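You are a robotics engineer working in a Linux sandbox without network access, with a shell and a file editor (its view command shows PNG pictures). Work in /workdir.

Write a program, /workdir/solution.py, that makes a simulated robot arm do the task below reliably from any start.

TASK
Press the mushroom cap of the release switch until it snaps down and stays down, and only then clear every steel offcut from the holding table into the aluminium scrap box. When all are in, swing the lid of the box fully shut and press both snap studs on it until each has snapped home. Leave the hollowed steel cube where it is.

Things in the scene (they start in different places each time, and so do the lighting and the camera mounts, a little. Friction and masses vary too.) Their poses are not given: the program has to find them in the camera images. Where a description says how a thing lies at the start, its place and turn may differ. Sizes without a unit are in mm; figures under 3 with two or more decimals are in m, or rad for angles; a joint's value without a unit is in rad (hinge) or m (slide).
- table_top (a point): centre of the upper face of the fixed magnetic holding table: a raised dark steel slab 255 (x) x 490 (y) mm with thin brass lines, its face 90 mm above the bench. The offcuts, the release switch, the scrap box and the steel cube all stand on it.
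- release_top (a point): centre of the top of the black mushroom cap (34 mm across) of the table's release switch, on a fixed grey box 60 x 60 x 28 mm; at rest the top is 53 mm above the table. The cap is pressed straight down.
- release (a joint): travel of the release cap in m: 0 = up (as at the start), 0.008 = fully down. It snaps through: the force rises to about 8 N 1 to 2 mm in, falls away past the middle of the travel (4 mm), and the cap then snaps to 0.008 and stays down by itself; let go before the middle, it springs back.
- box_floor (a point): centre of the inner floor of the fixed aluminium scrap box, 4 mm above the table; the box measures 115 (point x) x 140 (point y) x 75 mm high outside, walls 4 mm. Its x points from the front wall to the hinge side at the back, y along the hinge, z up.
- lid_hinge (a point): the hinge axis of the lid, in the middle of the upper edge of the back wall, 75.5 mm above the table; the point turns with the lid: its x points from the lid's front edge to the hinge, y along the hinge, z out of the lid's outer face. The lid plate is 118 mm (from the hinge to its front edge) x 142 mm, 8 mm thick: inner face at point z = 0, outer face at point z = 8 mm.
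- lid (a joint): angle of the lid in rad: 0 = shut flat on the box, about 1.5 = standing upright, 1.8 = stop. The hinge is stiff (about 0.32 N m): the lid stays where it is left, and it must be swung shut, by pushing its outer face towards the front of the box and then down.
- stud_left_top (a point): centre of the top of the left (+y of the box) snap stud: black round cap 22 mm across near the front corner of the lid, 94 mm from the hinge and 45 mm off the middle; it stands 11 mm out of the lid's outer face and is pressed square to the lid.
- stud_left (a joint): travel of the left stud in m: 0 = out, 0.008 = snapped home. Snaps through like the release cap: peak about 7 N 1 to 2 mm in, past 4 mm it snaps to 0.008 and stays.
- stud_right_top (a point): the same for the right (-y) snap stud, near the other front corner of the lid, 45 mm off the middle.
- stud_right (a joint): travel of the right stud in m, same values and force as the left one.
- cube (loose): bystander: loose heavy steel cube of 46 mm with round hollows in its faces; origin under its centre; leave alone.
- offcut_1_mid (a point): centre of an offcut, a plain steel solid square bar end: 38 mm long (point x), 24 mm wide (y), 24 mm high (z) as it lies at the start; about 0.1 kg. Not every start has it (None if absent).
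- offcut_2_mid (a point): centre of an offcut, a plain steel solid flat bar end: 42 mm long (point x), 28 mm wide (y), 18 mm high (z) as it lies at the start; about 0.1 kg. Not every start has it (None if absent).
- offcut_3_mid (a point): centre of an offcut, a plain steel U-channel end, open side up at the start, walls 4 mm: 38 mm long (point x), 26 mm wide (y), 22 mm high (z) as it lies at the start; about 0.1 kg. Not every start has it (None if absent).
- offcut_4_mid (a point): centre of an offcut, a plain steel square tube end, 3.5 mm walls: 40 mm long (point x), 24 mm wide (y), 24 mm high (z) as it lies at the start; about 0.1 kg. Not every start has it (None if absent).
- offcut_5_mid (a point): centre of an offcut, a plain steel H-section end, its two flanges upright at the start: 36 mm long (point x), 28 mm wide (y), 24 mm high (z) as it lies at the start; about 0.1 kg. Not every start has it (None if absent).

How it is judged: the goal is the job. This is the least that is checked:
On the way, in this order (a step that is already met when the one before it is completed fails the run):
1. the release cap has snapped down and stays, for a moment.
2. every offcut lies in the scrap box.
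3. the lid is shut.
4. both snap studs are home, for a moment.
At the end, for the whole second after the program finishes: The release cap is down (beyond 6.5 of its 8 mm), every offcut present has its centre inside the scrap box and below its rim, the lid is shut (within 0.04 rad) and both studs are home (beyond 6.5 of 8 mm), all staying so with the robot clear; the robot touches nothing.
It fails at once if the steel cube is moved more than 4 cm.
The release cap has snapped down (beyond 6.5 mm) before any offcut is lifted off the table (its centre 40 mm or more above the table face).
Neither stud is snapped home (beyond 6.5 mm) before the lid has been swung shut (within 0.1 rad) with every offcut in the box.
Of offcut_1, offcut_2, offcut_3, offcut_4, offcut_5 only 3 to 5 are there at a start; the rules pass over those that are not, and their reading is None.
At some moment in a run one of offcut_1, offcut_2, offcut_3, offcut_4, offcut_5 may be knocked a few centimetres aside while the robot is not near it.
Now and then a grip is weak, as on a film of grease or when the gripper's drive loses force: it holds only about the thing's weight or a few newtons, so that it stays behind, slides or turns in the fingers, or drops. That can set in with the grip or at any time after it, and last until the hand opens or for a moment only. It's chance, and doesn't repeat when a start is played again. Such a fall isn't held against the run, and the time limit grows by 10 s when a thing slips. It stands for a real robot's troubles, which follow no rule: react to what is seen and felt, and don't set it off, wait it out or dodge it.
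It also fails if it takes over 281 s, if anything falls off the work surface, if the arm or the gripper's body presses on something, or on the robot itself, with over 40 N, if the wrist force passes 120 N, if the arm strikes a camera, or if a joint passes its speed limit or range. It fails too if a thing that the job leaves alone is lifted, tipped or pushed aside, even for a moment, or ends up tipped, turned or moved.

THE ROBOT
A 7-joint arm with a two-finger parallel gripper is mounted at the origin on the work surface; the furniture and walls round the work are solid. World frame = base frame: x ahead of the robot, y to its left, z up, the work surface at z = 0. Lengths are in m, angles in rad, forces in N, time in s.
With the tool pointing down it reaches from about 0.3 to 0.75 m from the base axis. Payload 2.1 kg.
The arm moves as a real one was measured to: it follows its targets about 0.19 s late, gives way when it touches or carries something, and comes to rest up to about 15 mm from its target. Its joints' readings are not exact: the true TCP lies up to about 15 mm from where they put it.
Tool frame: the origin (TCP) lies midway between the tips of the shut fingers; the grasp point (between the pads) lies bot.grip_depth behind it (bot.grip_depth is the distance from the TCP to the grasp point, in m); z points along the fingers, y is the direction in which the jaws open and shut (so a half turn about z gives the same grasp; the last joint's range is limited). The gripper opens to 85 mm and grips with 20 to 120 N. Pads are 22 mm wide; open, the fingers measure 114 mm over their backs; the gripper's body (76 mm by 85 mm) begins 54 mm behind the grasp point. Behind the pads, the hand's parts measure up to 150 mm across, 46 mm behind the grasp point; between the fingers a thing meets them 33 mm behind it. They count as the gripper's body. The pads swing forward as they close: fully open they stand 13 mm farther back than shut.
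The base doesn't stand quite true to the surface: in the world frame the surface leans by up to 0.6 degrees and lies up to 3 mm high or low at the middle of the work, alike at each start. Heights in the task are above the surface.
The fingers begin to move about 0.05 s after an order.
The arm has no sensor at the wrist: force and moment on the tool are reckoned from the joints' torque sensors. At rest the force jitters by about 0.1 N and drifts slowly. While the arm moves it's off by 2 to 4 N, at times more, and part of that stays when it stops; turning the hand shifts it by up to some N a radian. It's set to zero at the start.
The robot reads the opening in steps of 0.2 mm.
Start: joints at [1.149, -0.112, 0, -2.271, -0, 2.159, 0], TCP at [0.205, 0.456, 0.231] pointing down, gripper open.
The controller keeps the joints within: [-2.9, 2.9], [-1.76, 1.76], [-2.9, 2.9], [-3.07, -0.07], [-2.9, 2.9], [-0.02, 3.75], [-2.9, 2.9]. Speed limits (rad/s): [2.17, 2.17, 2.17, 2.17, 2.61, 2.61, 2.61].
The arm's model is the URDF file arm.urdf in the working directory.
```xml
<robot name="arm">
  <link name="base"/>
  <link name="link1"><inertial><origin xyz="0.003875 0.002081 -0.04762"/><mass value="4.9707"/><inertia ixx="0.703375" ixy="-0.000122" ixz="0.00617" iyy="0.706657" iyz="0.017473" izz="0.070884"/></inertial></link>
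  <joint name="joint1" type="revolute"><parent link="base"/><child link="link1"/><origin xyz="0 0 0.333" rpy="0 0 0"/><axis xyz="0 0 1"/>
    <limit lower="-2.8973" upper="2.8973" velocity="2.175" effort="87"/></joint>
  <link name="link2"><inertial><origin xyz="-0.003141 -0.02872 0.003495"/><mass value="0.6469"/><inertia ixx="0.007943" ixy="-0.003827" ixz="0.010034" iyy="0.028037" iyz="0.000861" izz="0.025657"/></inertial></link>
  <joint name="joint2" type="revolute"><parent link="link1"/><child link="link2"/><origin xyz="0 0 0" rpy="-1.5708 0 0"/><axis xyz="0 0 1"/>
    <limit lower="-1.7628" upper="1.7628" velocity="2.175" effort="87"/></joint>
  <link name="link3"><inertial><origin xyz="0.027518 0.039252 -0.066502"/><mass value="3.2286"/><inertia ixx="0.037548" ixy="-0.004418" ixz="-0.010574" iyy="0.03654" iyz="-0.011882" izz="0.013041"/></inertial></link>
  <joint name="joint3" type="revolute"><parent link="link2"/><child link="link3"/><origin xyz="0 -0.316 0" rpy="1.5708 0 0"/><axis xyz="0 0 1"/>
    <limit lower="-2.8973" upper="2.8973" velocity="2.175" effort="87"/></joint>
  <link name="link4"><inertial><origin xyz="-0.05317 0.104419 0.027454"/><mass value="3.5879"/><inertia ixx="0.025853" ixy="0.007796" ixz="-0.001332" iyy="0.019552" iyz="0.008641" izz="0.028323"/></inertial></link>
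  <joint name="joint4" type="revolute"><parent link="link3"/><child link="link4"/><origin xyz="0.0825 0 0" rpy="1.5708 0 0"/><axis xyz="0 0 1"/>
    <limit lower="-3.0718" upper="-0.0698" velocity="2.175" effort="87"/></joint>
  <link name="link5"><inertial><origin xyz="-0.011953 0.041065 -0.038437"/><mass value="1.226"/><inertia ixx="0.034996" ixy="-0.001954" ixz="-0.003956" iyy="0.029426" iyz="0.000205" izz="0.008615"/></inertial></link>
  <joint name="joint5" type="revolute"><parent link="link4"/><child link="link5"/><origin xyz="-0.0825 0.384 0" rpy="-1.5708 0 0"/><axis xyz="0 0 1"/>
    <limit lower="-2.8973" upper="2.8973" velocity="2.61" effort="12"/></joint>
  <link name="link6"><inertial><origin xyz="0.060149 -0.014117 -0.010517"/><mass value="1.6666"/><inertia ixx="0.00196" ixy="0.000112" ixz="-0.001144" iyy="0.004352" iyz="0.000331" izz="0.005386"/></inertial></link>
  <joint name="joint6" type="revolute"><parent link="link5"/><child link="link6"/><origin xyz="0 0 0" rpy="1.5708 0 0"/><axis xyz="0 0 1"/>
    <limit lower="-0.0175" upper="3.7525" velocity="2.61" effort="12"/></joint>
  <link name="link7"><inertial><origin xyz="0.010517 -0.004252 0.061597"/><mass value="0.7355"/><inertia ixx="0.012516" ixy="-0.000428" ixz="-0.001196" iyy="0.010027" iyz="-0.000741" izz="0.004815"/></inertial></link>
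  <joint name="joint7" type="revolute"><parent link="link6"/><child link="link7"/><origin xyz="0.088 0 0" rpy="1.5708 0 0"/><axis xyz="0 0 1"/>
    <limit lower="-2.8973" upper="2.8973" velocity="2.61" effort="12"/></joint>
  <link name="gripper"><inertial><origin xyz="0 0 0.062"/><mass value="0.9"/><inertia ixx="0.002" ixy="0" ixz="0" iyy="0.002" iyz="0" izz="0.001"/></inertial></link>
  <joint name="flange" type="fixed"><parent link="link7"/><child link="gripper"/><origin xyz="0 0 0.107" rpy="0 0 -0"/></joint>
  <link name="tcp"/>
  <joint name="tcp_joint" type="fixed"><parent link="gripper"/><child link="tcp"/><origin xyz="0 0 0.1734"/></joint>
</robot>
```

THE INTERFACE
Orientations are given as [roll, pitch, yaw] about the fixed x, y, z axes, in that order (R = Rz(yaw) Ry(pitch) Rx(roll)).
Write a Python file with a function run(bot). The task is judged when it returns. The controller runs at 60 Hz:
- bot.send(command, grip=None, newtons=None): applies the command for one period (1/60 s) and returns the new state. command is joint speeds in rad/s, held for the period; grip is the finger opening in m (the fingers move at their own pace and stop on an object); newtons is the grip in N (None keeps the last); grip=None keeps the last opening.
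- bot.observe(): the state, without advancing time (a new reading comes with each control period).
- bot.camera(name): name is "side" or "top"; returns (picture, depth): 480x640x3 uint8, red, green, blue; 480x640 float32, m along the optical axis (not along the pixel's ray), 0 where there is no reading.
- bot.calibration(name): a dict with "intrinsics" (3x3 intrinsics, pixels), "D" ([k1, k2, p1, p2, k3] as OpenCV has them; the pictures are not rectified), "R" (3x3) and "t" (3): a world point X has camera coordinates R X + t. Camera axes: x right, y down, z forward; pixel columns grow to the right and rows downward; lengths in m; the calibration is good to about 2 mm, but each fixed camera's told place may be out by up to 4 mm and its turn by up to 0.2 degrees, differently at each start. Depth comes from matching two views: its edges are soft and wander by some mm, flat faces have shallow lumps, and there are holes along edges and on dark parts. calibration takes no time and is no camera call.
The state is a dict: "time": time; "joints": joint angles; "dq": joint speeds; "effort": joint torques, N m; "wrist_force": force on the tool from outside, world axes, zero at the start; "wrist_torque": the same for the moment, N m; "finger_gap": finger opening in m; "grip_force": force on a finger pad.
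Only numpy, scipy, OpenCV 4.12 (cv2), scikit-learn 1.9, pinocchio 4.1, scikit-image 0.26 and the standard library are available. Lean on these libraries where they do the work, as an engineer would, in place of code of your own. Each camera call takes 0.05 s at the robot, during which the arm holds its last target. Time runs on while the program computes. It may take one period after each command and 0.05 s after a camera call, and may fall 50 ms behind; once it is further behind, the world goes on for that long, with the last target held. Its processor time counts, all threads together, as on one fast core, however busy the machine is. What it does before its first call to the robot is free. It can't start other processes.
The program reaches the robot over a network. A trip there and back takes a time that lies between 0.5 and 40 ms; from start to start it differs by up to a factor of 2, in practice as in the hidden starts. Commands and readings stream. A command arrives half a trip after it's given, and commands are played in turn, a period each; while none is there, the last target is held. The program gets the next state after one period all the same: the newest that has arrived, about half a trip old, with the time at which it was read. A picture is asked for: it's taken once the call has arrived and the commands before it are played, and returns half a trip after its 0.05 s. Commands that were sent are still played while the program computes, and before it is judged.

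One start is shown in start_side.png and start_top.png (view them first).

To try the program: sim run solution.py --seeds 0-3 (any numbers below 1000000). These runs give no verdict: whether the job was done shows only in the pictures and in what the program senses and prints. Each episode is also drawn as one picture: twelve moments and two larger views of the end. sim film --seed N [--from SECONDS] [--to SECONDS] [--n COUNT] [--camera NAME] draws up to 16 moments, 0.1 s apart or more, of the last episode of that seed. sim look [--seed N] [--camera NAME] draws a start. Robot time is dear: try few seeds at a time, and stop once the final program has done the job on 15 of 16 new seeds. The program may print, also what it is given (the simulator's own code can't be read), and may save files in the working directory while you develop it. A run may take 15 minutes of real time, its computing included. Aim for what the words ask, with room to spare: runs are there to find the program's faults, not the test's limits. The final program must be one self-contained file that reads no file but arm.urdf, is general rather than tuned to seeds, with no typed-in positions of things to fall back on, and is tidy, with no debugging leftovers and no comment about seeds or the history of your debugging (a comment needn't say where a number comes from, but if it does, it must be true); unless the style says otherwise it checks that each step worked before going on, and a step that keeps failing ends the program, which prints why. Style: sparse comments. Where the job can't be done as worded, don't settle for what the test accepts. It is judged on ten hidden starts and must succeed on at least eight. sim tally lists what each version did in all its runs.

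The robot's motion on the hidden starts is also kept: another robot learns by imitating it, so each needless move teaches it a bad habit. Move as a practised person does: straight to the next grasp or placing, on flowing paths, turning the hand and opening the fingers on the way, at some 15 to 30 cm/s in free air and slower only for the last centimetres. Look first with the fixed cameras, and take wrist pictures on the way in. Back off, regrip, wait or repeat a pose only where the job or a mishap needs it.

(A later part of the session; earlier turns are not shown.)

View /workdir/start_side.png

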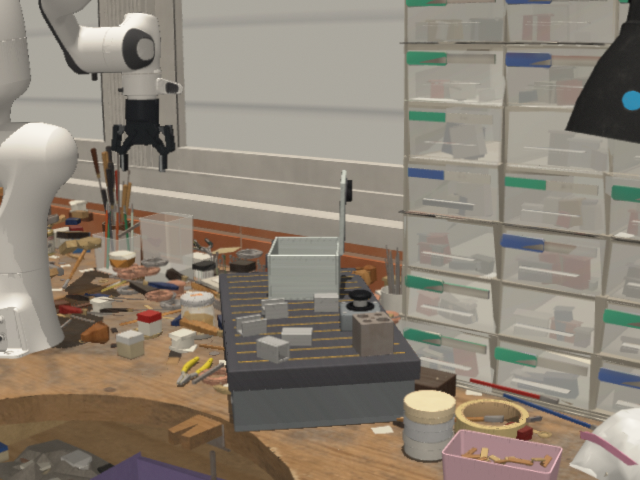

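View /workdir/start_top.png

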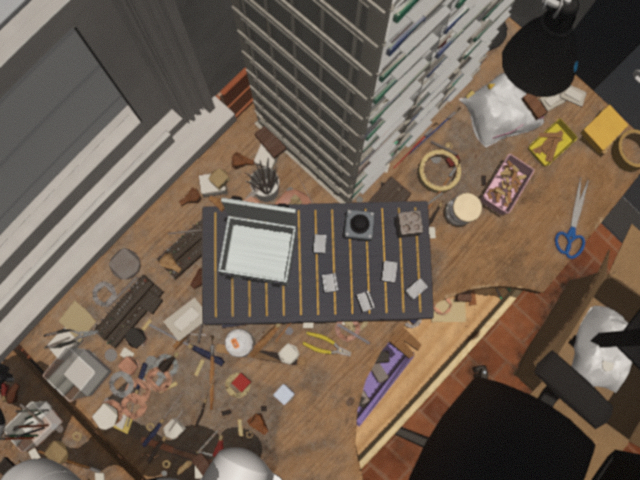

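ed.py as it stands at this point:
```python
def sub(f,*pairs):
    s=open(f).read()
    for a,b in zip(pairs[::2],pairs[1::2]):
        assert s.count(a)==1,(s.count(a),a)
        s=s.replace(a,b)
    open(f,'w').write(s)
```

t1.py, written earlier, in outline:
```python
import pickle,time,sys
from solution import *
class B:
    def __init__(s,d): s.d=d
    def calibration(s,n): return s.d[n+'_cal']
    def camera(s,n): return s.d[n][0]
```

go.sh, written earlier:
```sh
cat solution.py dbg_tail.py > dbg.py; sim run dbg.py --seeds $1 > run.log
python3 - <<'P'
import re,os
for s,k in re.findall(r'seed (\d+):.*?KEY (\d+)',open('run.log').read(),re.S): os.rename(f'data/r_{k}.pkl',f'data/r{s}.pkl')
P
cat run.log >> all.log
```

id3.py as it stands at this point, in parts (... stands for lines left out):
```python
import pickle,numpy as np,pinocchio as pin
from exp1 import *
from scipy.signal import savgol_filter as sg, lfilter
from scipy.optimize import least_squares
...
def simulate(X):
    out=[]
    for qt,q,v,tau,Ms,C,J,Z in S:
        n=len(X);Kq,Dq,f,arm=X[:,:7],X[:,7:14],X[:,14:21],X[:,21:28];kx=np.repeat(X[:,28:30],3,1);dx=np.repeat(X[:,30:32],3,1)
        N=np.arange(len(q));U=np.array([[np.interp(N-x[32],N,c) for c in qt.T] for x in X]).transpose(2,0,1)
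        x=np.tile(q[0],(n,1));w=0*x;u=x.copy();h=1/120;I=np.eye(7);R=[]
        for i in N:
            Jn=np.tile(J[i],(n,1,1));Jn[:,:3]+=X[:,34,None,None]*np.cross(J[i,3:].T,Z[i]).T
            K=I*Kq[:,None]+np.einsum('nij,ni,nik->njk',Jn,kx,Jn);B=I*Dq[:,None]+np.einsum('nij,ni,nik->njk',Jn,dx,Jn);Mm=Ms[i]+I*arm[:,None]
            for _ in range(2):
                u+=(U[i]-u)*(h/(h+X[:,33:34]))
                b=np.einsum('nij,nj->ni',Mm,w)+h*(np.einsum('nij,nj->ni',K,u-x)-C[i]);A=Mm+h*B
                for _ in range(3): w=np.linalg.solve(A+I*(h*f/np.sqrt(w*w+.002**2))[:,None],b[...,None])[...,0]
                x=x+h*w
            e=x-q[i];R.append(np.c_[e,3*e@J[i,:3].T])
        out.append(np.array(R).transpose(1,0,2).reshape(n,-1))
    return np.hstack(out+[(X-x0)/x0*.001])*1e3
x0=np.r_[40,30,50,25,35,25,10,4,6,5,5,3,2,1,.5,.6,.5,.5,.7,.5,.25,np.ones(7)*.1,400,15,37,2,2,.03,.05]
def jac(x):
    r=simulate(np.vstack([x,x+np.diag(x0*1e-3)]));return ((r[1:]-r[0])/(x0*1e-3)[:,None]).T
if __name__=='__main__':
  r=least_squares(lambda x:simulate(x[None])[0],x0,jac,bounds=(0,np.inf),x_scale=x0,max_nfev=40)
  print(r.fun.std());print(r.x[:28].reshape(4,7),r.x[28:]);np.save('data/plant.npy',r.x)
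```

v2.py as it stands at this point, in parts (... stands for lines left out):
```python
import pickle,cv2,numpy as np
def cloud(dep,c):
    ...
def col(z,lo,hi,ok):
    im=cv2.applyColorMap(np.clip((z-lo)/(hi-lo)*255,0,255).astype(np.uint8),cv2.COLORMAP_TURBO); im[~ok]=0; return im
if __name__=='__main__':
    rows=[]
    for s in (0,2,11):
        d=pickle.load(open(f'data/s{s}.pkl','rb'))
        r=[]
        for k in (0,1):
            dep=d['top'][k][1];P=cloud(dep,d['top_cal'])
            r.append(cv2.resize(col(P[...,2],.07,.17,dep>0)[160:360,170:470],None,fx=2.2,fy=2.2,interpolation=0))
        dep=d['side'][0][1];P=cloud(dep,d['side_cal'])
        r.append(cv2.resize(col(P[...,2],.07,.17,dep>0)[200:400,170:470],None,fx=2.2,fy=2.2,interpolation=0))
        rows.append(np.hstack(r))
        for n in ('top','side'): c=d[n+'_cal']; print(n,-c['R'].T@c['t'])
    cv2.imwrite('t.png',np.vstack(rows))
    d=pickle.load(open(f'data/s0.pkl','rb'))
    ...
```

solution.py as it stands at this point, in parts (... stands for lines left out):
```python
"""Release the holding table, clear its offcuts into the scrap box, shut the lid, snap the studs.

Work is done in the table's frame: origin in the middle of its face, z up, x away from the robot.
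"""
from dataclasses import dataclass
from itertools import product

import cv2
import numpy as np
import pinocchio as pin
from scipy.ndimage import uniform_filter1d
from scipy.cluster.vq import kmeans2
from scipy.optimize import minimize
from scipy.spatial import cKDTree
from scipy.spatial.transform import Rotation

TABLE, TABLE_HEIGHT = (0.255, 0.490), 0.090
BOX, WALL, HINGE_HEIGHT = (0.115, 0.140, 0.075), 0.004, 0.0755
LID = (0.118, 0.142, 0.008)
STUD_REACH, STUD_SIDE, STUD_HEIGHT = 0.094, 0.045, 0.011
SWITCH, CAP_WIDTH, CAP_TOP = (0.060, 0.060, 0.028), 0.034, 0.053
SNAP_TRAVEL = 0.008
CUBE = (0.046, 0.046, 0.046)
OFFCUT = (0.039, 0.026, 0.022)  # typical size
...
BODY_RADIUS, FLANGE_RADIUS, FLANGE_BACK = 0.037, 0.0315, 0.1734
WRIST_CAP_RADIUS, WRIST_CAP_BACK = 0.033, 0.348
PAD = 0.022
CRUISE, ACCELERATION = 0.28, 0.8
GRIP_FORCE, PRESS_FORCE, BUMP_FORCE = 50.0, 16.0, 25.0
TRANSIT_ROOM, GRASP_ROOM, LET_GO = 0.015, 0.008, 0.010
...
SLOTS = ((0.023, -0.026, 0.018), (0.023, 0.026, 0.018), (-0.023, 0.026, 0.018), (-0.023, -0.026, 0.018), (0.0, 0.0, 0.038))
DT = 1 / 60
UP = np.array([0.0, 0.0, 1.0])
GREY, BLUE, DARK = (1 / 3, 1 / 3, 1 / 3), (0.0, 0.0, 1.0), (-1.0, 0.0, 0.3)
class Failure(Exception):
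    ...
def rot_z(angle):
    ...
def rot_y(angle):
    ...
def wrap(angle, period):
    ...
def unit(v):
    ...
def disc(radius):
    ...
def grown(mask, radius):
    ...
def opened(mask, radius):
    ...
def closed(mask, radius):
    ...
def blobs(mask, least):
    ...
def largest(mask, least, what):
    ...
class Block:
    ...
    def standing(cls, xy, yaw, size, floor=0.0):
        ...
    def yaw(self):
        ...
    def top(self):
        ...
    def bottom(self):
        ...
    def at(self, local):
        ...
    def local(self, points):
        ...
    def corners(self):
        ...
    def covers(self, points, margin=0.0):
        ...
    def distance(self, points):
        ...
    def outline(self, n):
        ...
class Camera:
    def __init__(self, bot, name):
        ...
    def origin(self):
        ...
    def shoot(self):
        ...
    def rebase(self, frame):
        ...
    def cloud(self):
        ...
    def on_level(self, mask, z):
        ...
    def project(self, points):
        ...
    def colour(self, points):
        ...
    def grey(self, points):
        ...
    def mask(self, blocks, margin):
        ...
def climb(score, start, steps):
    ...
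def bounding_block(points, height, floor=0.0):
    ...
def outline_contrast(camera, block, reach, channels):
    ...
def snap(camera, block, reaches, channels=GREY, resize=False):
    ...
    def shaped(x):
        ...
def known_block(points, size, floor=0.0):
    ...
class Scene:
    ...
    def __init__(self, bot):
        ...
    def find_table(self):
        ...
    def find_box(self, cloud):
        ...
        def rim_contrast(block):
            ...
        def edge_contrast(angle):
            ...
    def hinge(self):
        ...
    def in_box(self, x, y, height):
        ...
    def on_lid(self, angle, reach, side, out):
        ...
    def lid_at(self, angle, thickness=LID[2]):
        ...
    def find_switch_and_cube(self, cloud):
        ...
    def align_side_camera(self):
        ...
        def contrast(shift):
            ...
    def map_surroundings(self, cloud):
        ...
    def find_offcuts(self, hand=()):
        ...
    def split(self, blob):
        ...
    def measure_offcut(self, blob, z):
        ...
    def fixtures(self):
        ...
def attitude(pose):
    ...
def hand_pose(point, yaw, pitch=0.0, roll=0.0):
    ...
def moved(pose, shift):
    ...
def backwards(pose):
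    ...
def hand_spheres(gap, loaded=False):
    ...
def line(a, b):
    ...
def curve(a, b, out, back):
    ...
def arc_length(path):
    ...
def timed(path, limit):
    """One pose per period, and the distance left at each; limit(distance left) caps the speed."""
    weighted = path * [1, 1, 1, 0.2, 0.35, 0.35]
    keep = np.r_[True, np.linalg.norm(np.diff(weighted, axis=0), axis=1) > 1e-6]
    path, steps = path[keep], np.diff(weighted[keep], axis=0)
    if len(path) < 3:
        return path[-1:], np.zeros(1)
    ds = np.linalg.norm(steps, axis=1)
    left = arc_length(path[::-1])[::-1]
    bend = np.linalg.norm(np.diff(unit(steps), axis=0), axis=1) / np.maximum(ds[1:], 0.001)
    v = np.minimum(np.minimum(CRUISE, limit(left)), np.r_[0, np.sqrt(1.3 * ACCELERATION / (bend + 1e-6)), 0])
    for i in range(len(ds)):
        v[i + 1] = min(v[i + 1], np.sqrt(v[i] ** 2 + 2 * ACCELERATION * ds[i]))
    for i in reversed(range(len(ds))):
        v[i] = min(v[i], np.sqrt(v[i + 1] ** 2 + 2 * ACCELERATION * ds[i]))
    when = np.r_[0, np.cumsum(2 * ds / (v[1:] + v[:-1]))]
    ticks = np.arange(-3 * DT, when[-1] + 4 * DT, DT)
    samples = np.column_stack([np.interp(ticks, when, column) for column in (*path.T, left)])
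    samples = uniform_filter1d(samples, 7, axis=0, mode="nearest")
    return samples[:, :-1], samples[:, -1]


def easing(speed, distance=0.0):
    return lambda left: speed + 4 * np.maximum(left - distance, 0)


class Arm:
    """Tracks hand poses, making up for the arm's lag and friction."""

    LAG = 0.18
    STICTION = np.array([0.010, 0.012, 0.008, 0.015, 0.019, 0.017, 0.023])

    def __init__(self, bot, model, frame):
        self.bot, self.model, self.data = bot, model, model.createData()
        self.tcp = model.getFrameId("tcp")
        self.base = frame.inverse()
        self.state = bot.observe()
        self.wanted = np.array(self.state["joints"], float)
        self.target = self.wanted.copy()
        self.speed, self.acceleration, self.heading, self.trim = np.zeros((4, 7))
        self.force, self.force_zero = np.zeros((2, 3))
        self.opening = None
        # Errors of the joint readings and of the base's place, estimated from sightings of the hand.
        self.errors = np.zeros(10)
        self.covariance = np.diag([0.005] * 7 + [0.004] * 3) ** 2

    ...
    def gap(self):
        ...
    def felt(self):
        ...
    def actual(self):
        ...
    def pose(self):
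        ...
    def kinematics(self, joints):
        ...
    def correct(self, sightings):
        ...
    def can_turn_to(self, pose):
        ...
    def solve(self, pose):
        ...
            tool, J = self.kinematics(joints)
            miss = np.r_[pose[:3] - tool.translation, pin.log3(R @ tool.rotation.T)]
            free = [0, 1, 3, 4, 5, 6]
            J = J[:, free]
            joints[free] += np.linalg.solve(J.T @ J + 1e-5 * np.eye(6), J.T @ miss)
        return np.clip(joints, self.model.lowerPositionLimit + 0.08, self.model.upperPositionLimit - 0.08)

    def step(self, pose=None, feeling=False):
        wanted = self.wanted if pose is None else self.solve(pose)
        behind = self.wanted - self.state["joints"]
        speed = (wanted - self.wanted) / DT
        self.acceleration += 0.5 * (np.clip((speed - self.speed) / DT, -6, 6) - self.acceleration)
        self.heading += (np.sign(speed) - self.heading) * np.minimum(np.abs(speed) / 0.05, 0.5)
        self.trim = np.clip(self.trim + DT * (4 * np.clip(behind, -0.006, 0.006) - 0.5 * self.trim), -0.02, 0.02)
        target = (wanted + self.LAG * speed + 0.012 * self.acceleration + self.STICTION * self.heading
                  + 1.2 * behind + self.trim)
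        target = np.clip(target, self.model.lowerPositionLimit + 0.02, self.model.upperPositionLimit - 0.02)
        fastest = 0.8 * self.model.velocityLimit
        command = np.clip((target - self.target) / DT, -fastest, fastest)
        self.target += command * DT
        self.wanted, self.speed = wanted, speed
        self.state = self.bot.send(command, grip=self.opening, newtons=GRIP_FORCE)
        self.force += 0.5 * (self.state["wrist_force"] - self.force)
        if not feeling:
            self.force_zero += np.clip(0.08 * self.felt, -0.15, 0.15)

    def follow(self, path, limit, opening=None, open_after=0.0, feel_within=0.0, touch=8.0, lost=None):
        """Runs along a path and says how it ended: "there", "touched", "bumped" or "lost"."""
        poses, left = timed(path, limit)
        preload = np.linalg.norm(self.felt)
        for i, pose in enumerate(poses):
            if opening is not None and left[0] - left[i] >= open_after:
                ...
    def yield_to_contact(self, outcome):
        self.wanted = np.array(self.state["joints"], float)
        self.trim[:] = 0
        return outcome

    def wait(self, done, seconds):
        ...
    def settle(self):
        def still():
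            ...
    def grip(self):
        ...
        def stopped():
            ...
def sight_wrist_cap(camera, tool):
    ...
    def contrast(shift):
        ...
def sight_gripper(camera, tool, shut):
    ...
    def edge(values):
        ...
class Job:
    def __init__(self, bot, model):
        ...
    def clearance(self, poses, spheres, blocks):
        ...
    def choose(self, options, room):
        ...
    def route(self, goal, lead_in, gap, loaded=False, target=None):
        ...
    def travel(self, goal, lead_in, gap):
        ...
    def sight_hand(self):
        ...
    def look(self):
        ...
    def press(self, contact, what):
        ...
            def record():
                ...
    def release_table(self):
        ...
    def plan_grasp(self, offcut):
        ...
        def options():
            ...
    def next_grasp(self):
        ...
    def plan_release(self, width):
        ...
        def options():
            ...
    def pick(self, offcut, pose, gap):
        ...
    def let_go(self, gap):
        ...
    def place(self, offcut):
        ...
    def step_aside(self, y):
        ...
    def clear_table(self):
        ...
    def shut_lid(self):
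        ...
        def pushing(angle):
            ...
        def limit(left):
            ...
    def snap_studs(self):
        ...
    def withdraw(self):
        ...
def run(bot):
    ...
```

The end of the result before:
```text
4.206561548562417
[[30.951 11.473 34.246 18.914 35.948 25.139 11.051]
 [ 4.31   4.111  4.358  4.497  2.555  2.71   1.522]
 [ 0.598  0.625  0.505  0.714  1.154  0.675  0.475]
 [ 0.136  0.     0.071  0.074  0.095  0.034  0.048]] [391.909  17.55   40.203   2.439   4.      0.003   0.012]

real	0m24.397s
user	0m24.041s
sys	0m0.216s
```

```bash
cd /workdir; python3 - <<'E'
from ed import sub
sub('id3.py',"u-x)-C[i])","u-x)-C[i]+X[:,35:42])",",2,.03,.05]",",3.5,.01,.05,np.ones(7)*.1]","bounds=(0,np.inf)","bounds=(np.r_[np.zeros(34),-np.ones(8)*5],np.inf)",
"np.save(","e=r.fun[:-42].reshape(-1,10);n=len(S[0][0]);print(e[:n].std(0),e[n:].std(0));print(e[:n:25].round(0));np.save(")
E
OMP_NUM_THREADS=1 python3 id3.py
```

```text
1.467129763104085
[[41.285 31.762 50.325 29.876 33.639 25.082 10.446]
 [ 5.878  7.494  6.095  6.783  2.357  2.366  1.352]
 [ 0.782  1.016  0.765  0.953  1.08   0.709  0.478]
 [ 0.16   0.175  0.11   0.12   0.013  0.     0.03 ]] [406.334  18.342  36.06    2.409   4.54    0.001   0.007  -0.125   0.979  -0.025  -0.683   0.062  -0.056   0.039]
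[0.847 0.753 0.777 0.634 1.585 0.76  0.945 0.79  0.617 0.742] [1.556 1.686 1.647 1.509 1.784 1.549 2.135 1.292 1.412 1.284]
[[-0.  0. -0. -0.  0. -0.  0.  0. -0. -0.]
 [ 0.  1. -0. -0.  0.  1. -0. -0.  1. -1.]
 [-0. -1. -1. -0. -0. -1. -2.  1. -2.  0.]
 [ 0.  0. -1.  1. -0. -1. -1.  1. -1.  1.]
 [ 1.  4. -1.  3. -0.  0. -1.  3.  0.  0.]
 [ 1. -0. -1.  2. -0. -2. -0.  0. -1.  3.]
 [ 0.  1. -1.  1. -1. -1. -0.  0. -2. -0.]
 [ 1.  0. -1.  1. -1. -1.  1.  0. -0.  1.]
 [ 1.  0. -2.  1. -1. -0. -0.  0. -1.  1.]
 [ 1.  0. -1.  1. -0. -2. -0.  0.  0.  1.]
 [ 1. -0. -1.  1. -1. -1.  0. -0. -0.  1.]
 [ 0.  1. -1.  0.  1. -0. -0.  0. -0. -1.]
 [-1. -0.  1.  0.  4. -1. -1. -0.  0.  0.]
 [-1. -1.  0.  1.  2. -1. -1. -1. -0.  1.]
 [ 0. -1. -2.  1.  1. -2. -1. -1. -1.  2.]
 [ 1.  0. -1.  0.  0. -1. -0. -0. -0.  0.]
 [-0. -0. -0.  1.  1. -0. -1. -0. -0.  1.]
 [ 1.  0. -1.  0. -0. -1. -0. -0. -0. -1.]
 [-1.  1.  1.  0.  3. -1. -2.  0. -0. -1.]
 [-1. -1. -0.  0.  4. -1. -3. -1. -1.  1.]
 [-1. -0. -1.  1.  3. -2. -3. -2. -2.  0.]
 [-0. -0. -1.  1.  3. -2. -2. -1. -1.  1.]
 [-0. -1. -1.  0.  2. -1. -2. -1. -0.  1.]
 [-0. -0. -1.  0.  3. -2. -2. -1. -0.  0.]
 [ 2. -1. -3.  0.  4. -1. -2. -1. -1.  2.]
 [ 1. -0. -2.  1.  1. -2. -1. -1. -1.  1.]
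 [ 1.  0. -1.  0. -0. -0. -1. -0. -0. -1.]
 [ 0. -1. -0. -0.  2. -1. -1. -1.  1.  2.]
 [ 0. -0. -1. -0.  2.  0. -2. -1. -1.  1.]
 [ 1. -0. -1.  1. -0. -1.  1. -0.  0.  1.]
 [ 1. -0. -1.  1. -1. -1. -0. -0. -0.  1.]
 [ 1. -0. -3.  1.  2. -2. -1. -1. -2.  1.]
 [ 1. -0. -3.  0.  1.  0. -2. -1. -1.  1.]
 [ 0. -0. -0.  0.  2. -0.  0.  0.  0.  0.]
 [-2. -0.  1. -0.  3.  1. -3. -0. -1.  0.]]
```

```bash
cd /workdir; python3 - <<'E'
from ed import sub
s=open('solution.py').read()
a=s.index('    def step(self');b=s.index('        target = np.clip(target')
s=s[:a]+'''    def step(self, pose=None, feeling=False):
        wanted = self.wanted if pose is None else self.solve(pose)
        speed = (wanted - self.wanted) / DT
        acceleration = np.clip((speed - self.speed) / DT, -8, 8)
        self.heading += (np.sign(speed) - self.heading) * np.minimum(np.abs(speed) / 0.03, 0.7)
        behind = (self.recent[0] + self.recent[1]) / 2 - self.state["joints"]

        flange = pin.computeFrameJacobian(self.model, self.data, wanted, self.flange, pin.LOCAL_WORLD_ALIGNED)
        stiffness = np.diag(self.JOINT_STIFFNESS) + flange.T * self.FLANGE_STIFFNESS @ flange
        damping = np.diag(self.JOINT_DAMPING) + flange.T * self.FLANGE_DAMPING @ flange
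        J = self.kinematics(wanted)[1]
        shaped = J.T * self.TIP_STIFFNESS @ J
        shaped[2, 2] += 2 * self.JOINT_STIFFNESS[2]
        if np.linalg.norm(self.felt) < 3:
            self.trim = np.clip(self.trim + DT * (self.TRIM_RATE * shaped @ behind - 0.5 * self.trim), -self.FRICTION, self.FRICTION)
        inertial = pin.rnea(self.model, self.data, wanted, speed, acceleration) + self.ROTOR_INERTIA * acceleration
        inertial -= pin.computeGeneralizedGravity(self.model, self.data, wanted)
        torque = inertial + damping @ speed + self.FRICTION * self.heading + self.SAG + (shaped - stiffness) @ behind + self.trim
        target = wanted + np.linalg.solve(stiffness, torque)
'''+s[b:]
open('solution.py','w').write(s)
sub('solution.py','''    LAG = 0.18
    STICTION = np.array([0.010, 0.012, 0.008, 0.015, 0.019, 0.017, 0.023])
''','''    # The servo's model, fitted to recorded motion of the arm.
    JOINT_STIFFNESS = np.array([41, 32, 50, 30, 34, 25, 10.4])
    JOINT_DAMPING = np.array([5.9, 7.5, 6.1, 6.8, 2.4, 2.4, 1.35])
    FLANGE_STIFFNESS, FLANGE_DAMPING = np.repeat([406, 18.3], 3), np.repeat([36, 2.4], 3)
    FRICTION = np.array([0.78, 1.0, 0.76, 0.95, 1.08, 0.71, 0.48])
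    ROTOR_INERTIA = np.array([0.16, 0.17, 0.11, 0.12, 0.02, 0.02, 0.03])
    SAG = np.array([0.1, -0.98, 0, 0.68, 0, 0, 0])
    DELAY_PERIODS = 5

    TIP_STIFFNESS, TRIM_RATE = np.repeat([1400.0, 70.0], 3), 2.0
''','''        self.speed, self.acceleration, self.heading, self.trim = np.zeros((4, 7))
''','''        self.recent = deque([self.wanted] * (self.DELAY_PERIODS + 1), self.DELAY_PERIODS + 1)
        self.speed, self.heading, self.trim = np.zeros((3, 7))
''','self.tcp = model.getFrameId("tcp")','self.tcp, self.flange = model.getFrameId("tcp"), model.getFrameId("gripper")',
'''        self.wanted, self.speed = wanted, speed
''','''        self.wanted, self.speed = wanted, speed
        self.recent.append(wanted)
''','''        self.trim[:] = 0
''','''        self.recent.extend([self.wanted] * self.recent.maxlen)
        self.speed, self.heading, self.trim = np.zeros((3, 7))
        self.step(feeling=True)
''','from dataclasses','from collections import deque\nfrom dataclasses',
'np.arange(-3 * DT, when[-1] + 4 * DT, DT)','np.arange(-5 * DT, when[-1] + 8 * DT, DT)',
'uniform_filter1d(samples, 7, axis=0, mode="nearest")','gaussian_filter1d(samples, 2.8, axis=0, mode="nearest", radius=7)','import uniform_filter1d','import gaussian_filter1d')
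E
cat > t2.py <<'E'
import pickle,solution as S
from solution import *
from t1 import B
M=pin.buildModelFromUrdf('arm.urdf');D=M.createData();X=np.load('data/plant.npy')
class P(B):
    def __init__(s,d,dl): s.d=d;s.q=d['s']['joints'].copy();s.w=0*s.q;s.U=[s.q.copy()]*12;s.dl=dl;s.sat=0
    def observe(s): return dict(joints=s.q.copy(),dq=s.w,wrist_force=np.zeros(3),finger_gap=.026)
    def send(s,c,**k):
        s.sat+=(abs(c)>=.799*M.velocityLimit).any()
        s.U.append(s.U[-1]+c/60);u=(s.U[-s.dl]+s.U[-s.dl-1])/2;h=1/120
        J=pin.computeFrameJacobian(M,D,s.q,M.getFrameId('gripper'),pin.LOCAL_WORLD_ALIGNED)
        K=np.diag(X[:7])+J.T*np.repeat(X[28:30],3)@J;Bm=np.diag(X[7:14])+J.T*np.repeat(X[30:32],3)@J;Mm=pin.crba(M,D,s.q)+np.diag(X[21:28])
        C=pin.rnea(M,D,s.q,s.w,0*s.w).copy()-pin.rnea(M,D,s.q,0*s.w,0*s.w)
        for _ in range(2):
            b=Mm@s.w+h*(K@(u-s.q)-C+X[35:]*.7)
            for _ in range(5): s.w=np.linalg.solve(Mm+h*Bm+np.diag(h*X[14:21]*.85/np.hypot(s.w,.002)),b)
            s.q=s.q+h*s.w
        return s.observe()
d=pickle.load(open('data/s0.pkl','rb'))
for dl in(5,7):
 for k,kr,ki in((900,45,2),(1200,55,1),(1200,55,2),(1400,70,2),(1800,70,1)):
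    Arm.TIP_STIFFNESS=np.repeat([k,kr],3);Arm.TRIM_RATE=ki
    b=P(d,dl);j=Job(b,M);j.seen=[];a=j.arm;E=[];F=[];st=a.step
    def step(*x,**y): st(*x,**y);E.append(np.linalg.norm(a.actual.translation-a.kinematics((a.recent[0]+a.recent[1])/2)[0].translation))
    a.step=step
    for o in j.scene.offcuts:
        for g,l in((j.plan_grasp(o)[0][0],.026),(j.plan_release(.026),.067)):
            a.follow(j.route(g,l*backwards(g),.03,target=o)[0],easing(.03));n=len(E);a.settle();F.append((np.linalg.norm(a.actual.translation-g[:3])*1e3,len(E)-n))
        j.placed+=1
    print(dl,k,kr,ki,'rms %.1f max %.1f'%(np.mean(E)*1e3,np.max(E)*1e3),np.max(F,0),np.mean(F,0),b.sat,len(E))
E
OMP_NUM_THREADS=1 python3 t2.py
```

```text
5 900 45 2 rms 2.2 max 6.5 [ 1.8 14. ] [1.3 4.7] 1 1643
5 1200 55 1 rms 139.3 max 309.2 [236.6  24. ] [159.2  24. ] 1652 1836
5 1200 55 2 rms 144.5 max 318.9 [207.8  24. ] [126.8  24. ] 1686 1836
5 1400 70 2 rms 191.7 max 370.5 [241.  24.] [175.1  24. ] 1747 1836
5 1800 70 1 rms 256.1 max 486.3 [395.6  24. ] [258.3  24. ] 1764 1836
7 900 45 2 rms 114.9 max 242.4 [201.7  24. ] [112.5  24. ] 1640 1836
7 1200 55 1 rms 214.4 max 429.9 [327.2  24. ] [197.6  24. ] 1745 1836
7 1200 55 2 rms 215.8 max 434.3 [390.3  24. ] [241.6  24. ] 1755 1836
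7 1400 70 2 rms 259.4 max 479.8 [413.5  24. ] [296.8  24. ] 1776 1836
7 1800 70 1 rms 315.8 max 593.5 [462.5  24. ] [329.7  24. ] 1787 1836
```

```bash
cd /workdir; python3 - <<'E'
from ed import sub
s=open('solution.py').read()
a=s.index('        shaped = J.T');b=s.index('        inertial = pin.rnea')
s=s[:a]+'''        # A shortfall in height is answered by a purely vertical force, so pressing does not skid.
        sink = J[2] @ behind
        level = behind - np.linalg.pinv(J)[:, 2] * sink
        pull = self.GAIN * stiffness @ level + self.VERTICAL_STIFFNESS * sink * J[2]
        if np.linalg.norm(self.felt) < 3:
            self.trim = np.clip(self.trim + DT * (self.TRIM_RATE * pull - 0.5 * self.trim), -self.FRICTION, self.FRICTION)
'''+s[b:]
open('solution.py','w').write(s)
sub('solution.py','(shaped - stiffness) @ behind + self.trim','pull + self.trim','target = wanted + np.linalg','target = wanted - behind + np.linalg',
'TIP_STIFFNESS, TRIM_RATE = np.repeat([1400.0, 70.0], 3), 2.0','GAIN, VERTICAL_STIFFNESS, TRIM_RATE = 1.4, 900.0, 1.5')
sub('t2.py','((900,45,2),(1200,55,1),(1200,55,2),(1400,70,2),(1800,70,1))','((1,700,1.5),(1.25,800,1.5),(1.4,900,1.5),(1.4,900,.7),(1.6,1100,1))','Arm.TIP_STIFFNESS=np.repeat([k,kr],3)','Arm.GAIN=k;Arm.VERTICAL_STIFFNESS=kr')
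E
OMP_NUM_THREADS=1 python3 t2.py
```

```text
5 1 700 1.5 rms 2.6 max 6.1 [ 2. 24.] [1.5 2.4] 1 1620
5 1.25 800 1.5 rms 2.1 max 5.2 [1.9 0. ] [1.2 0. ] 1 1596
5 1.4 900 1.5 rms 1.9 max 5.0 [1.7 0. ] [1.1 0. ] 1 1596
5 1.4 900 0.7 rms 2.1 max 5.2 [1.4 0. ] [0.8 0. ] 1 1596
5 1.6 1100 1 rms 1.8 max 4.9 [1.3 0. ] [0.8 0. ] 1 1596
7 1 700 1.5 rms 3.1 max 7.7 [ 3.9 24. ] [ 2.9 21.6] 1 1812
7 1.25 800 1.5 rms 2.8 max 7.0 [ 3.4 24. ] [ 2.3 13.5] 1 1731
7 1.4 900 1.5 rms 2.7 max 7.1 [ 3.1 24. ] [ 2.1 10.7] 1 1703
7 1.4 900 0.7 rms 2.7 max 6.5 [ 2.8 24. ] [ 1.9 12.1] 1 1717
7 1.6 1100 1 rms 2.7 max 6.9 [ 2.9 24. ] [ 1.9 14.9] 1 1745
```

```bash
cd /workdir; sed -i 's/= 1.4, 900.0, 1.5/= 1.4, 900.0, 1.0/' solution.py; bash go.sh 0-1; cat run.log
cat > pl.py <<'E'
import pickle,sys,cv2,numpy as np
L=np.array(pickle.load(open(f'data/r{sys.argv[1]}.pkl','rb'))['log']);t=L[:,0]
t0,t1=(float(sys.argv[2]),float(sys.argv[3])) if len(sys.argv)>2 else (0,t[-1])
w=(np.roll(L[:,4:7],4,0)+np.roll(L[:,4:7],5,0))/2
v=np.linalg.norm(np.gradient(L[:,1:4],axis=0),axis=1)/np.maximum(np.gradient(t),1e-3)
P=[('pos',L[:,1:4]*1e3,-250,250),('err',(L[:,1:4]-w)*1e3,-10,10),('felt',L[:,7:10],-25,25),('speed,gap*4,gripN',np.c_[v*1e3,L[:,10]*4e3,L[:,11]],0,400)]
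im=np.full((1200,1900,3),255,np.uint8);X=(t-t0)/(t1-t0)*1900
for k,(n,Y,lo,hi) in enumerate(P):
    for f in (0,.25,.5,.75): cv2.line(im,(0,int(300*(k+f))),(1900,int(300*(k+f))),(0,0,0) if f==0 else (210,)*3)
    cv2.putText(im,f'{n} {lo}..{hi}',(5,300*k+30),0,.6,(0,0,0))
    for y,c in zip(Y.T,((0,0,255),(0,160,0),(255,0,0))): cv2.polylines(im,[np.c_[X,300*k+300*np.clip((hi-y)/(hi-lo),0,1)].astype(np.int32)],False,c,1,cv2.LINE_AA)
for s in range(int(t0),int(t1)+1): cv2.putText(im,str(s),(int((s-t0)/(t1-t0)*1900),12),0,.4,(0,0,0))
cv2.imwrite('t.png',im)
E
python3 pl.py 0
```

View /workdir/t.png

```text
seed 0: ran (41.04 s, 0.57 s of it while the program computed)
  peaks (forces smoothed over 0.04 s; joint_speed as a share of its limit): {'wrist_N': 21.11, 'joint_speed': 0.62}
  printed:
     0.51 find_offcuts 5/5 [-66, 46, 42, 28, 22] [-18, -1, 37, 29, 22] [-82, -68, 41, 25, 25] [0, -106, 38, 27, 22] [-10, -177, 39, 25, 24]
     0.51 correct [(0.148, -0.3), (0.1734, -5.5)] [-0.   2.4 -0.  -2.2  0.  -0.4  0.  -0.1 -0.1 -3.2]
     4.16 follow there at [ 73.8 -45.5  80.1] err [-0.   0.6 -0.1] ori [  0.    0.  -11.5] F [0.1 0.2 0. ] gap 0.0
     4.28 correct [(0.348, 2.5), (0.348, 0.2), (0.148, -0.4), (0.062, -0.1), (0.1734, -2.6)] [ 0.7  6.2  0.6 -2.9 -0.8 -3.6  0.   0.9 -0.7 -2.4]
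     5.62 follow touched at [ 72.4 -44.8  45.8] err [-1.5  1.3 33.6] ori [  0.    0.  -11.5] F [-9.3  3.2 20.8] gap -0.0
     5.67 find_offcuts 1/5 [-11, -177, 39, 25, 25] [-66, 46, 42, 28, 22] [-18, -1, 37, 29, 22] [-82, -68, 41, 25, 25] [0, -106, 38, 27, 22]
     8.05 follow there at [ -10.6 -177.3    4.6] err [-0.1 -0.   0.6] ori [89.5  0.   0. ] F [-1.1  0.3 -0.1] gap 50.8
     8.37 grip 23.0 51N err [ 0.1 -0.3  0.4] F [-0.4 -0.5 -0.1]
    11.27 follow there at [ 53.7 145.4  18.5] err [ 1.  -0.6  0.5] ori [  7.8 -12.7  -8.7] F [-0.5 -1.8 -1.1] gap 23.0
    11.49 find_offcuts 4/4 [-66, 46, 42, 29, 22] [-19, -1, 37, 29, 22] [-82, -68, 41, 25, 23] [0, -106, 38, 27, 22]
    13.54 follow there at [-65.4  46.6   4.5] err [0.5 0.6 0.5] ori [18.8  0.   0. ] F [-1.4  1.5 -0.3] gap 54.5
    13.86 grip 26.6 51N err [1.1 0.2 0.9] F [ 0.3  0.2 -0.3]
    15.84 follow there at [ 46.3 197.6  17.9] err [ 0.6  0.1 -0.1] ori [  7.8  15.5 -11.7] F [ 0.2  0.3 -1.1] gap 26.6
    16.01 find_offcuts 3/3 [-83, -68, 41, 25, 26] [0, -106, 38, 27, 22] [-19, -1, 37, 29, 22]
    18.58 follow there at [-18.8  -1.8   4.5] err [-0.1 -0.4  0.5] ori [-61.3   0.    0. ] F [-0.3 -1.4  0.6] gap 55.1
    18.90 grip 27.0 50N err [ 0.1 -0.7  0.6] F [ 0.7 -0.9 -0.4]
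    21.18 follow there at [  0.6 191.1  30.1] err [ 0.5 -0.   0.1] ori [7.8 6.8 0.9] F [-0.7  1.1 -0.3] gap 27.0
    21.35 find_offcuts 2/2 [-83, -68, 41, 25, 26] [0, -106, 38, 27, 22]
    23.95 follow there at [-82.4 -67.8   4.4] err [0.2 0.1 0.4] ori [75.1  0.   0. ] F [-0.8  0.5 -1.1] gap 50.6
    24.27 grip 23.0 49N err [ 0.5 -0.3  0.6] F [ 0.4 -0.1 -0.6]
    26.77 follow there at [  7.9 139.1  18.2] err [ 0.7 -0.6  0.2] ori [  7.8 -13.6  -1.9] F [ 0.4 -2.  -1.5] gap 23.0
    26.93 find_offcuts 1/1 [0, -106, 38, 27, 22]
    29.33 follow there at [   0.1 -104.5    4.4] err [0.3 1.1 0.4] ori [-10.1   0.    0. ] F [-0.1 -0.3 -0.6] gap 53.1
    29.65 grip 24.8 52N err [0.6 0.4 0.8] F [ 0.3 -0.3 -0.7]
    31.82 follow there at [ 27.  167.4  38.2] err [ 0.6 -1.1  0.2] ori [7.8 0.  0. ] F [-0.4 -0.5 -0.2] gap 24.8
    31.99 find_offcuts 0/0 
    35.44 follow touched at [  1.1 165.   85. ] err [-0.1 -0.  26.5] ori [7.8 0.  0. ] F [-2.2  0.9 12.8] gap -0.0
    37.06 follow touched at [-16.8 208.5  87.8] err [-1.   0.3 36.3] ori [7.8 0.  0. ] F [-8.4 -0.9 20.9] gap 0.0
    38.86 follow touched at [ -4.7 119.7  87.9] err [-1.1  0.7 36.4] ori [7.8 0.  0. ] F [-6.4  1.4 19.6] gap -0.0
    39.62 follow there at [ -5.8 119.4 147.8] err [-1.3 -0.3  0.3] ori [7.8 0.  0.1] F [ 0.2  0.7 -0.4] gap 0.0
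    END 39.6
    39.74 correct [(0.348, 2.3), (0.348, -0.3), (0.148, -0.9), (0.062, 0.3), (0.1734, -0.8)] [ 0.6  7.1  1.  -4.1 -0.1 -5.6  0.   1.4 -0.2 -1.8]
    KEY 931885
seed 1: ran (37.7 s, 0.51 s of it while the program computed)
  peaks (forces smoothed over 0.04 s; joint_speed as a share of its limit): {'wrist_N': 19.79, 'joint_speed': 0.56}
  printed:
     0.42 find_offcuts 4/4 [64, 58, 42, 28, 22] [-76, -72, 36, 29, 22] [-33, -210, 38, 27, 22] [-85, -145, 38, 24, 24]
     0.42 correct [(0.148, -6.7), (0.1734, -2.2)] [ 2.6  0.7  2.6 -1.5  0.3 -0.5  0.  -4.  -0.3 -1.1]
     4.50 follow there at [  68.7 -191.2   77.8] err [ 0.3  0.8 -0.2] ori [0. 0. 0.] F [-0.1 -0.4 -0.2] gap 0.0
     4.62 correct [(0.348, -0.3), (0.348, -2.2), (0.148, -3.6), (0.062, -3.1), (0.1734, -0.9)] [ 2.   3.1  1.2 -3.7 -1.4 -3.3  0.  -5.   2.9  0.7]
     5.82 follow touched at [  67.5 -191.3   47.1] err [-0.9  0.7 37.1] ori [0. 0. 0.] F [-5.9  2.9 23.9] gap -0.0
     5.88 find_offcuts 1/4 [63, 58, 42, 28, 23] [-76, -72, 36, 29, 22] [-33, -210, 38, 27, 22] [-85, -145, 38, 24, 24]
     8.19 follow there at [63.2 58.5  6.6] err [ 0.1 -0.2  0.5] ori [-63.9  10.3   5. ] F [0.7 0.7 0.7] gap 54.0
     8.51 grip 26.6 52N err [ 0.8 -0.1  0.6] F [ 0.  -0.  -0.6]
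    11.43 follow there at [ -7.8 138.   17.9] err [ 0.2 -0.4 -0.1] ori [ -3.9 -14.2  -5.9] F [ 0.9 -0.9 -0.4] gap 26.6
    11.60 find_offcuts 3/3 [-76, -72, 36, 29, 22] [-33, -210, 38, 28, 22] [-85, -145, 39, 24, 22]
    13.90 follow there at [-75.3 -71.    4.5] err [0.5 0.7 0.5] ori [-17.6   0.    0. ] F [ 0.1  1.1 -1.8] gap 54.7
    14.22 grip 27.0 50N err [0.9 0.4 0.8] F [ 0.5  0.2 -0.6]
    16.45 follow there at [ -3.5 190.4  17.9] err [ 1.   0.2 -0.1] ori [ -3.9  12.8 -14.7] F [ 0.2 -1.5 -0.7] gap 27.0
    16.62 find_offcuts 2/2 [-33, -210, 38, 27, 22] [-85, -145, 38, 24, 24]
    19.22 follow there at [ -85.  -144.9    4.4] err [-0.   0.2  0.4] ori [-15.4   0.    0. ] F [-0.1 -0.1  0.2] gap 50.2
    19.53 grip 23.0 51N err [ 0.3 -0.2  0.6] F [ 0.1 -0.3 -1. ]
    21.93 follow there at [-49.3 193.6  23.8] err [ 1.1  0.2 -0.2] ori [-3.9 13.7 -0.9] F [-0.6 -0.4 -0.2] gap 23.0
    22.10 find_offcuts 1/1 [-33, -210, 38, 27, 22]
    25.07 follow there at [ -33.4 -209.5    4.4] err [-0.3  0.3  0.4] ori [61.8  0.   0. ] F [ 1.3  0.5 -0.3] gap 53.5
    25.40 grip 24.8 52N err [0.1 0.  0.6] F [-0.  -0.1 -0.8]
    28.25 follow there at [-53.  140.9  18.2] err [ 1.  -0.6  0.2] ori [ -3.9 -13.7   0.9] F [ 0.6 -0.3 -1.3] gap 24.8
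    28.42 find_offcuts 0/0 
    32.05 follow touched at [-54.2 168.7  84.3] err [ 0.4  1.1 25.8] ori [-3.9  0.   0. ] F [-3.4  0.9 12.8] gap -0.0
    33.70 follow touched at [-63.3 213.   87. ] err [-0.8 -0.3 35.5] ori [-3.9  0.   0. ] F [-7.9 -0.7 20.8] gap 0.0
    35.52 follow touched at [-69.4 124.3  87.2] err [-0.7  0.9 35.7] ori [-3.9  0.   0. ] F [-7.8  1.3 21.3] gap 0.0
    36.28 follow there at [-71.  124.8 147.3] err [-1.6  0.5  0.4] ori [-3.9  0.1  0.1] F [-0.3  0.4 -0.5] gap 0.0
    END 36.3
    36.40 correct [(0.348, 2.4), (0.348, 0.8), (0.148, -1.0), (0.062, -3.1), (0.1734, 0.4)] [ 2.2  4.7  1.5 -6.5  0.  -6.9  0.  -4.6  2.3  3.3]
    KEY 794951
seed 0 drawn, picture: /workdir/pics/film_21_0.png
seed 1 drawn, picture: /workdir/pics/film_21_1.png
2 run
```

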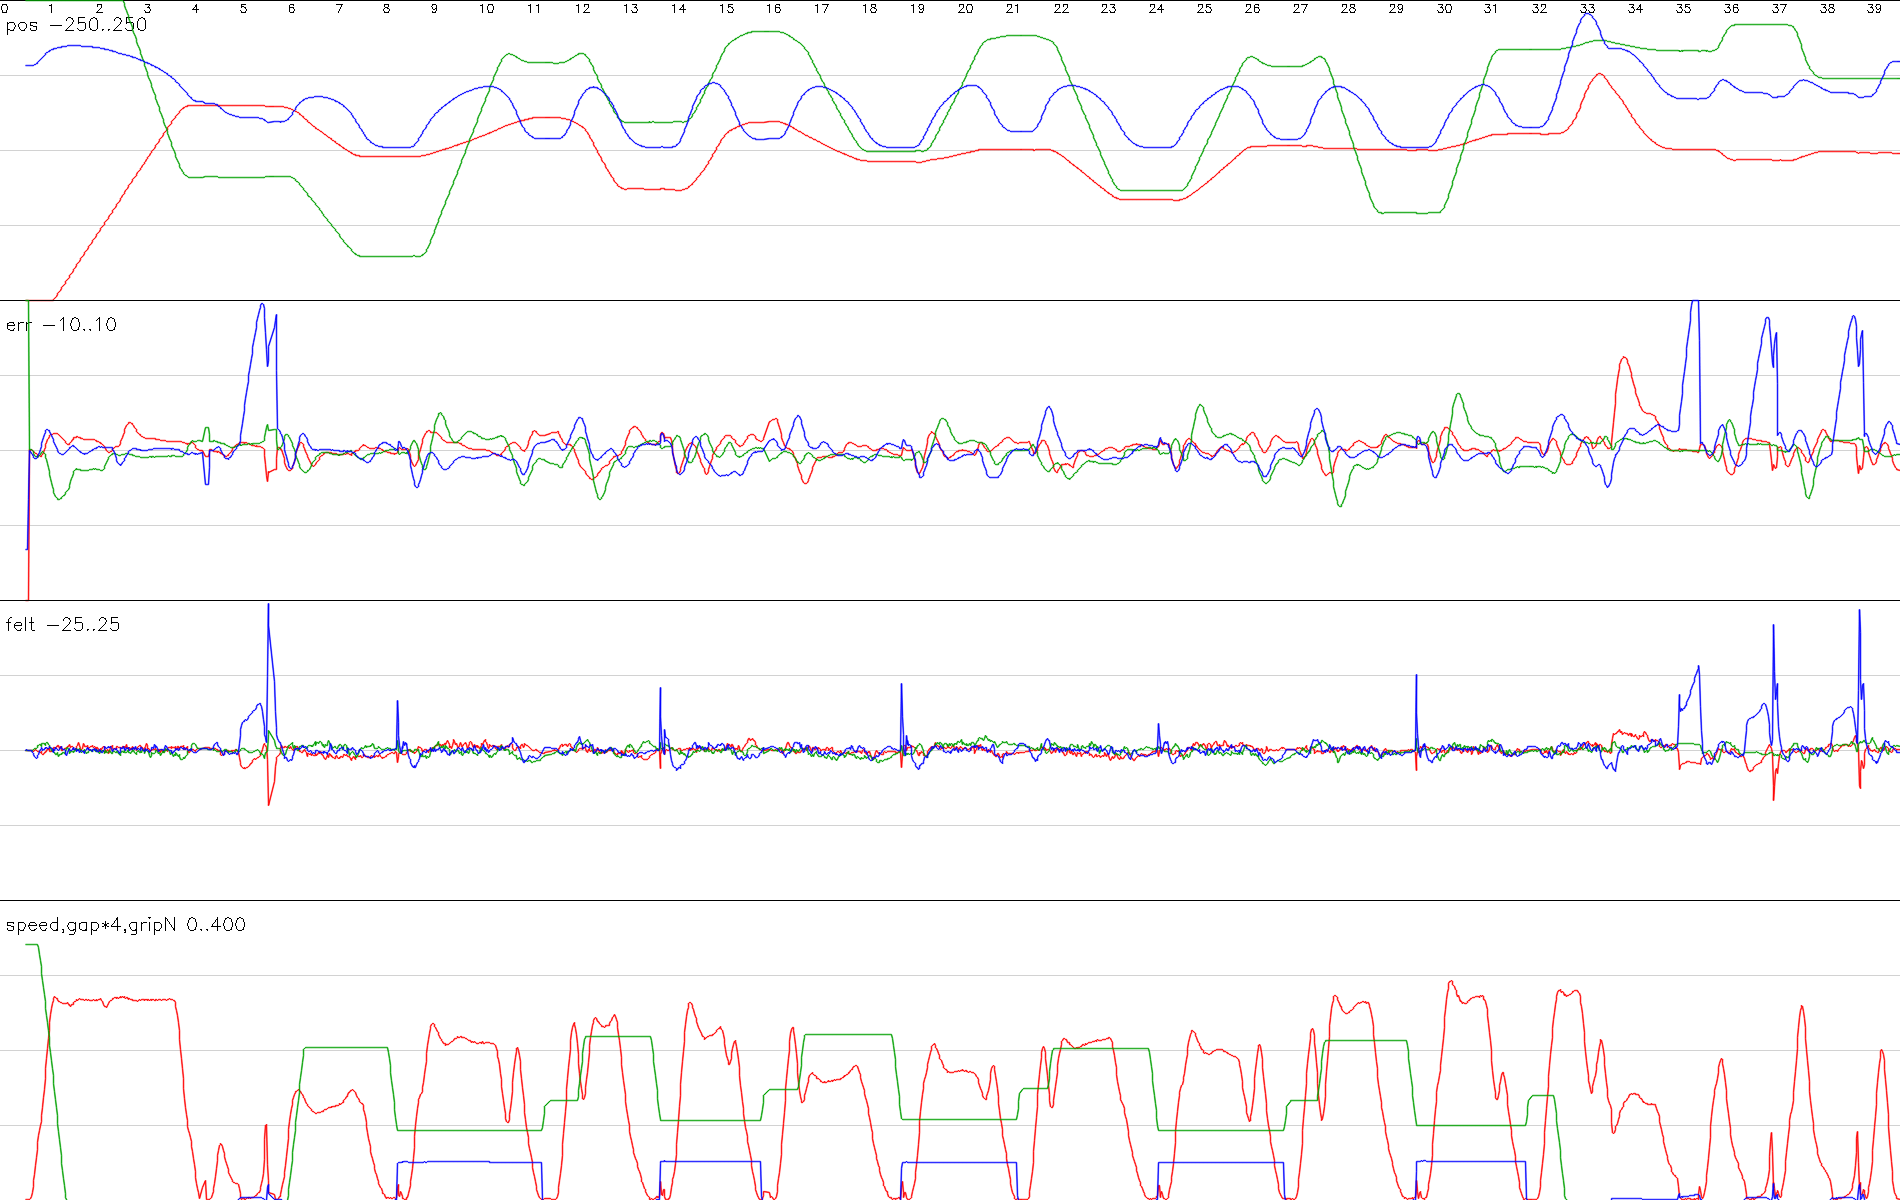

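```bash
cd /workdir; cat > t3.py <<'E'
import pickle
from solution import *
np.set_printoptions(precision=1,suppress=True,linewidth=200)
M=pin.buildModelFromUrdf('arm.urdf')
class B:
    def __init__(s,d): s.d=d;s.i=0
    def calibration(s,n): return s.d[n+'_cal']
    def camera(s,n): return s.d['shots'][s.i][1 if n=='top' else 2]
    def observe(s): return s.d['shots'][s.i][0]
for s in range(3):
    b=B(pickle.load(open(f'data/e{s}.pkl','rb')));sc=Scene(b);a=Arm(b,M,sc.frame)
    a.covariance=np.diag([.008]*4+[.012]*3+[.004]*3)**2
    P=sc.side.cloud();l=sc.box.local(P)
    m=(abs(l[...,0])<.045)&(abs(l[...,2]-.005)<.022)&(abs(l[...,1]+.07)<.02);print('wall',m.sum(),np.median(l[m][:,1]+.07)*1e3)
    m=(abs(P[...,0])<.11)&(abs(P[...,2]+.013)<.006)&(abs(P[...,1]+.245)<.02);print('table',m.sum(),np.median(P[m][:,1]+.245)*1e3)
    for i in (0,2,1,3,4,6,2,0):
        b.i=i;a.state=b.observe();sc.top.shoot();sc.side.shoot();t=a.actual
        S=(sight_wrist_cap(sc.top,t) if i else [])+sight_gripper(sc.side,t,i in(1,2,3))
        if i==4:S=S[:-1]
        a.correct(S);t2=a.actual
        l=(sc.side.cloud()-t2.translation)@t2.rotation;v=unit((t2.rotation.T@(t2.translation-sc.side.origin))[:2]);u=l[...,0]*v[1]-l[...,1]*v[0];w=l[...,:2]@v;o=[]
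        for lo,hi,r in((.133,.165,.037),(.235,.275,.043)):
            m=(abs(u)<.02)&(-l[...,2]>lo)&(-l[...,2]<hi)&(abs(w+r)<.025);o+=[m.sum(),np.median(w[m]+np.sqrt(r*r-u[m]**2))*1e3 if m.any() else 0]
        print(s,i,np.array([x[2] for x in S])*1e3,'moved',(t2.translation-t.translation)*1e3,'depth',np.array(o))
    print(a.errors*1e3)
E
python3 t3.py
```

```text
wall 1307 4.77892233867519
table 1439 2.569288
0 0 [-0.3 -5.5] moved [-0.8 -2.1 -5.4] depth [255.    6.   97.   -5.9]
0 2 [ 1.6 -0.2  0.7  0.3 -2.6] moved [ 0.7  0.8 -2. ] depth [596.    6.7 848.    5.2]
0 1 [ 3.  -0.8  0.7 -0.1 -0.9] moved [-0.1  3.2 -0.6] depth [434.    3.8 402.    5.6]
0 3 [0.3 1.5 0.6 1.1 0.1] moved [ 0.7 -0.7  0.1] depth [ 771.     4.2 1009.     4.2]
0 4 [-0.5  0.5 -0.9] moved [-0.6  0.3  0. ] depth [606.    4.4 797.    5.3]
0 6 [ 0.2  0.3 -0.   0.1] moved [-0.  -0.1  0.1] depth [695.    3.1 926.    4.7]
0 2 [-1.1  0.1 -0.3 -0.1  0.1] moved [-0.3  0.   0. ] depth [599.    5.4 857.    4.9]
0 0 [-0.1  1.7] moved [-0.1  0.2  1.2] depth [253.    5.7  96.   -6.5]
[-0.8  7.3  2.3 -2.9  7.9 -8.8 -0.   1.4  0.4 -0.8]
wall 1402 -8.052444880494807
table 1441 -7.368088
1 0 [-6.6 -1.9] moved [-6.9  0.2 -1.9] depth [271.   -9.4  56.  -11.6]
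1 2 [-2.9 -0.6 -5.7 -6.5  1.1] moved [-7.1  1.4 -0.5] depth [639.   -5.  883.   -3.6]
1 1 [ 3.5  0.6  0.6  0.2 -0. ] moved [-0.2  2.7  0. ] depth [471.   -6.   46.   -3.7]
1 3 [ 0.1 -0.8 -0.2  1.  -0.2] moved [ 0.2  0.6 -0.2] depth [ 764.    -5.6 1046.    -3.5]
1 4 [-0.1 -0.1 -0.5] moved [-0.3  0.1  0. ] depth [598.   -5.  808.   -4.5]
1 6 [ 0.3 -0.2 -0.1 -0.1] moved [-0.   0.2 -0.1] depth [589.   -7.1 940.   -4.4]
1 2 [-0.5  0.2 -0.4 -0.   0.3] moved [-0.3 -0.1  0.2] depth [635.   -6.9 879.   -4.5]
1 0 [-0.1 -0.4] moved [-0.1 -0.1 -0.3] depth [269.   -9.1  61.  -11.5]
[  2.6   2.1  -0.4  -8.9   5.2 -11.8  -0.   -3.8   3.5   3.6]
wall 1387 4.316856039305095
table 1479 5.914241
2 0 [-1.8 -6.3] moved [-2.4 -2.3 -6.1] depth [258.    1.5 122.   -9.3]
2 2 [ 2.1  0.1  1.1  1.1 -2.1] moved [ 1.1  0.6 -1.5] depth [649.    4.7 862.    7.1]
2 1 [ 2.8 -0.7 -0.8 -0.9 -0.4] moved [-1.6  3.6 -0.2] depth [468.    1.7 574.    5.5]
2 3 [ 0.9  1.5  0.4  1.9 -0.5] moved [ 0.7 -0.9 -0.3] depth [ 765.     4.6 1007.     5.3]
2 4 [-0.4  0.1 -0.6] moved [-0.4  0.2  0. ] depth [583.    3.2 804.    6.1]
2 6 [0.3 0.5 0.1 0.1] moved [ 0.1 -0.1  0.1] depth [674.    5.2 927.    4.5]
2 2 [-1.4 -0.2 -0.6  0.3  0.3] moved [-0.4  0.2  0.1] depth [649.    2.9 854.    6.5]
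2 0 [-0.2  0.9] moved [-0.1  0.1  0.7] depth [274.    1.5 125.   -7. ]
[  0.7   7.2   3.1  -2.2   9.1 -13.5  -0.    0.9   0.2  -1.5]
```

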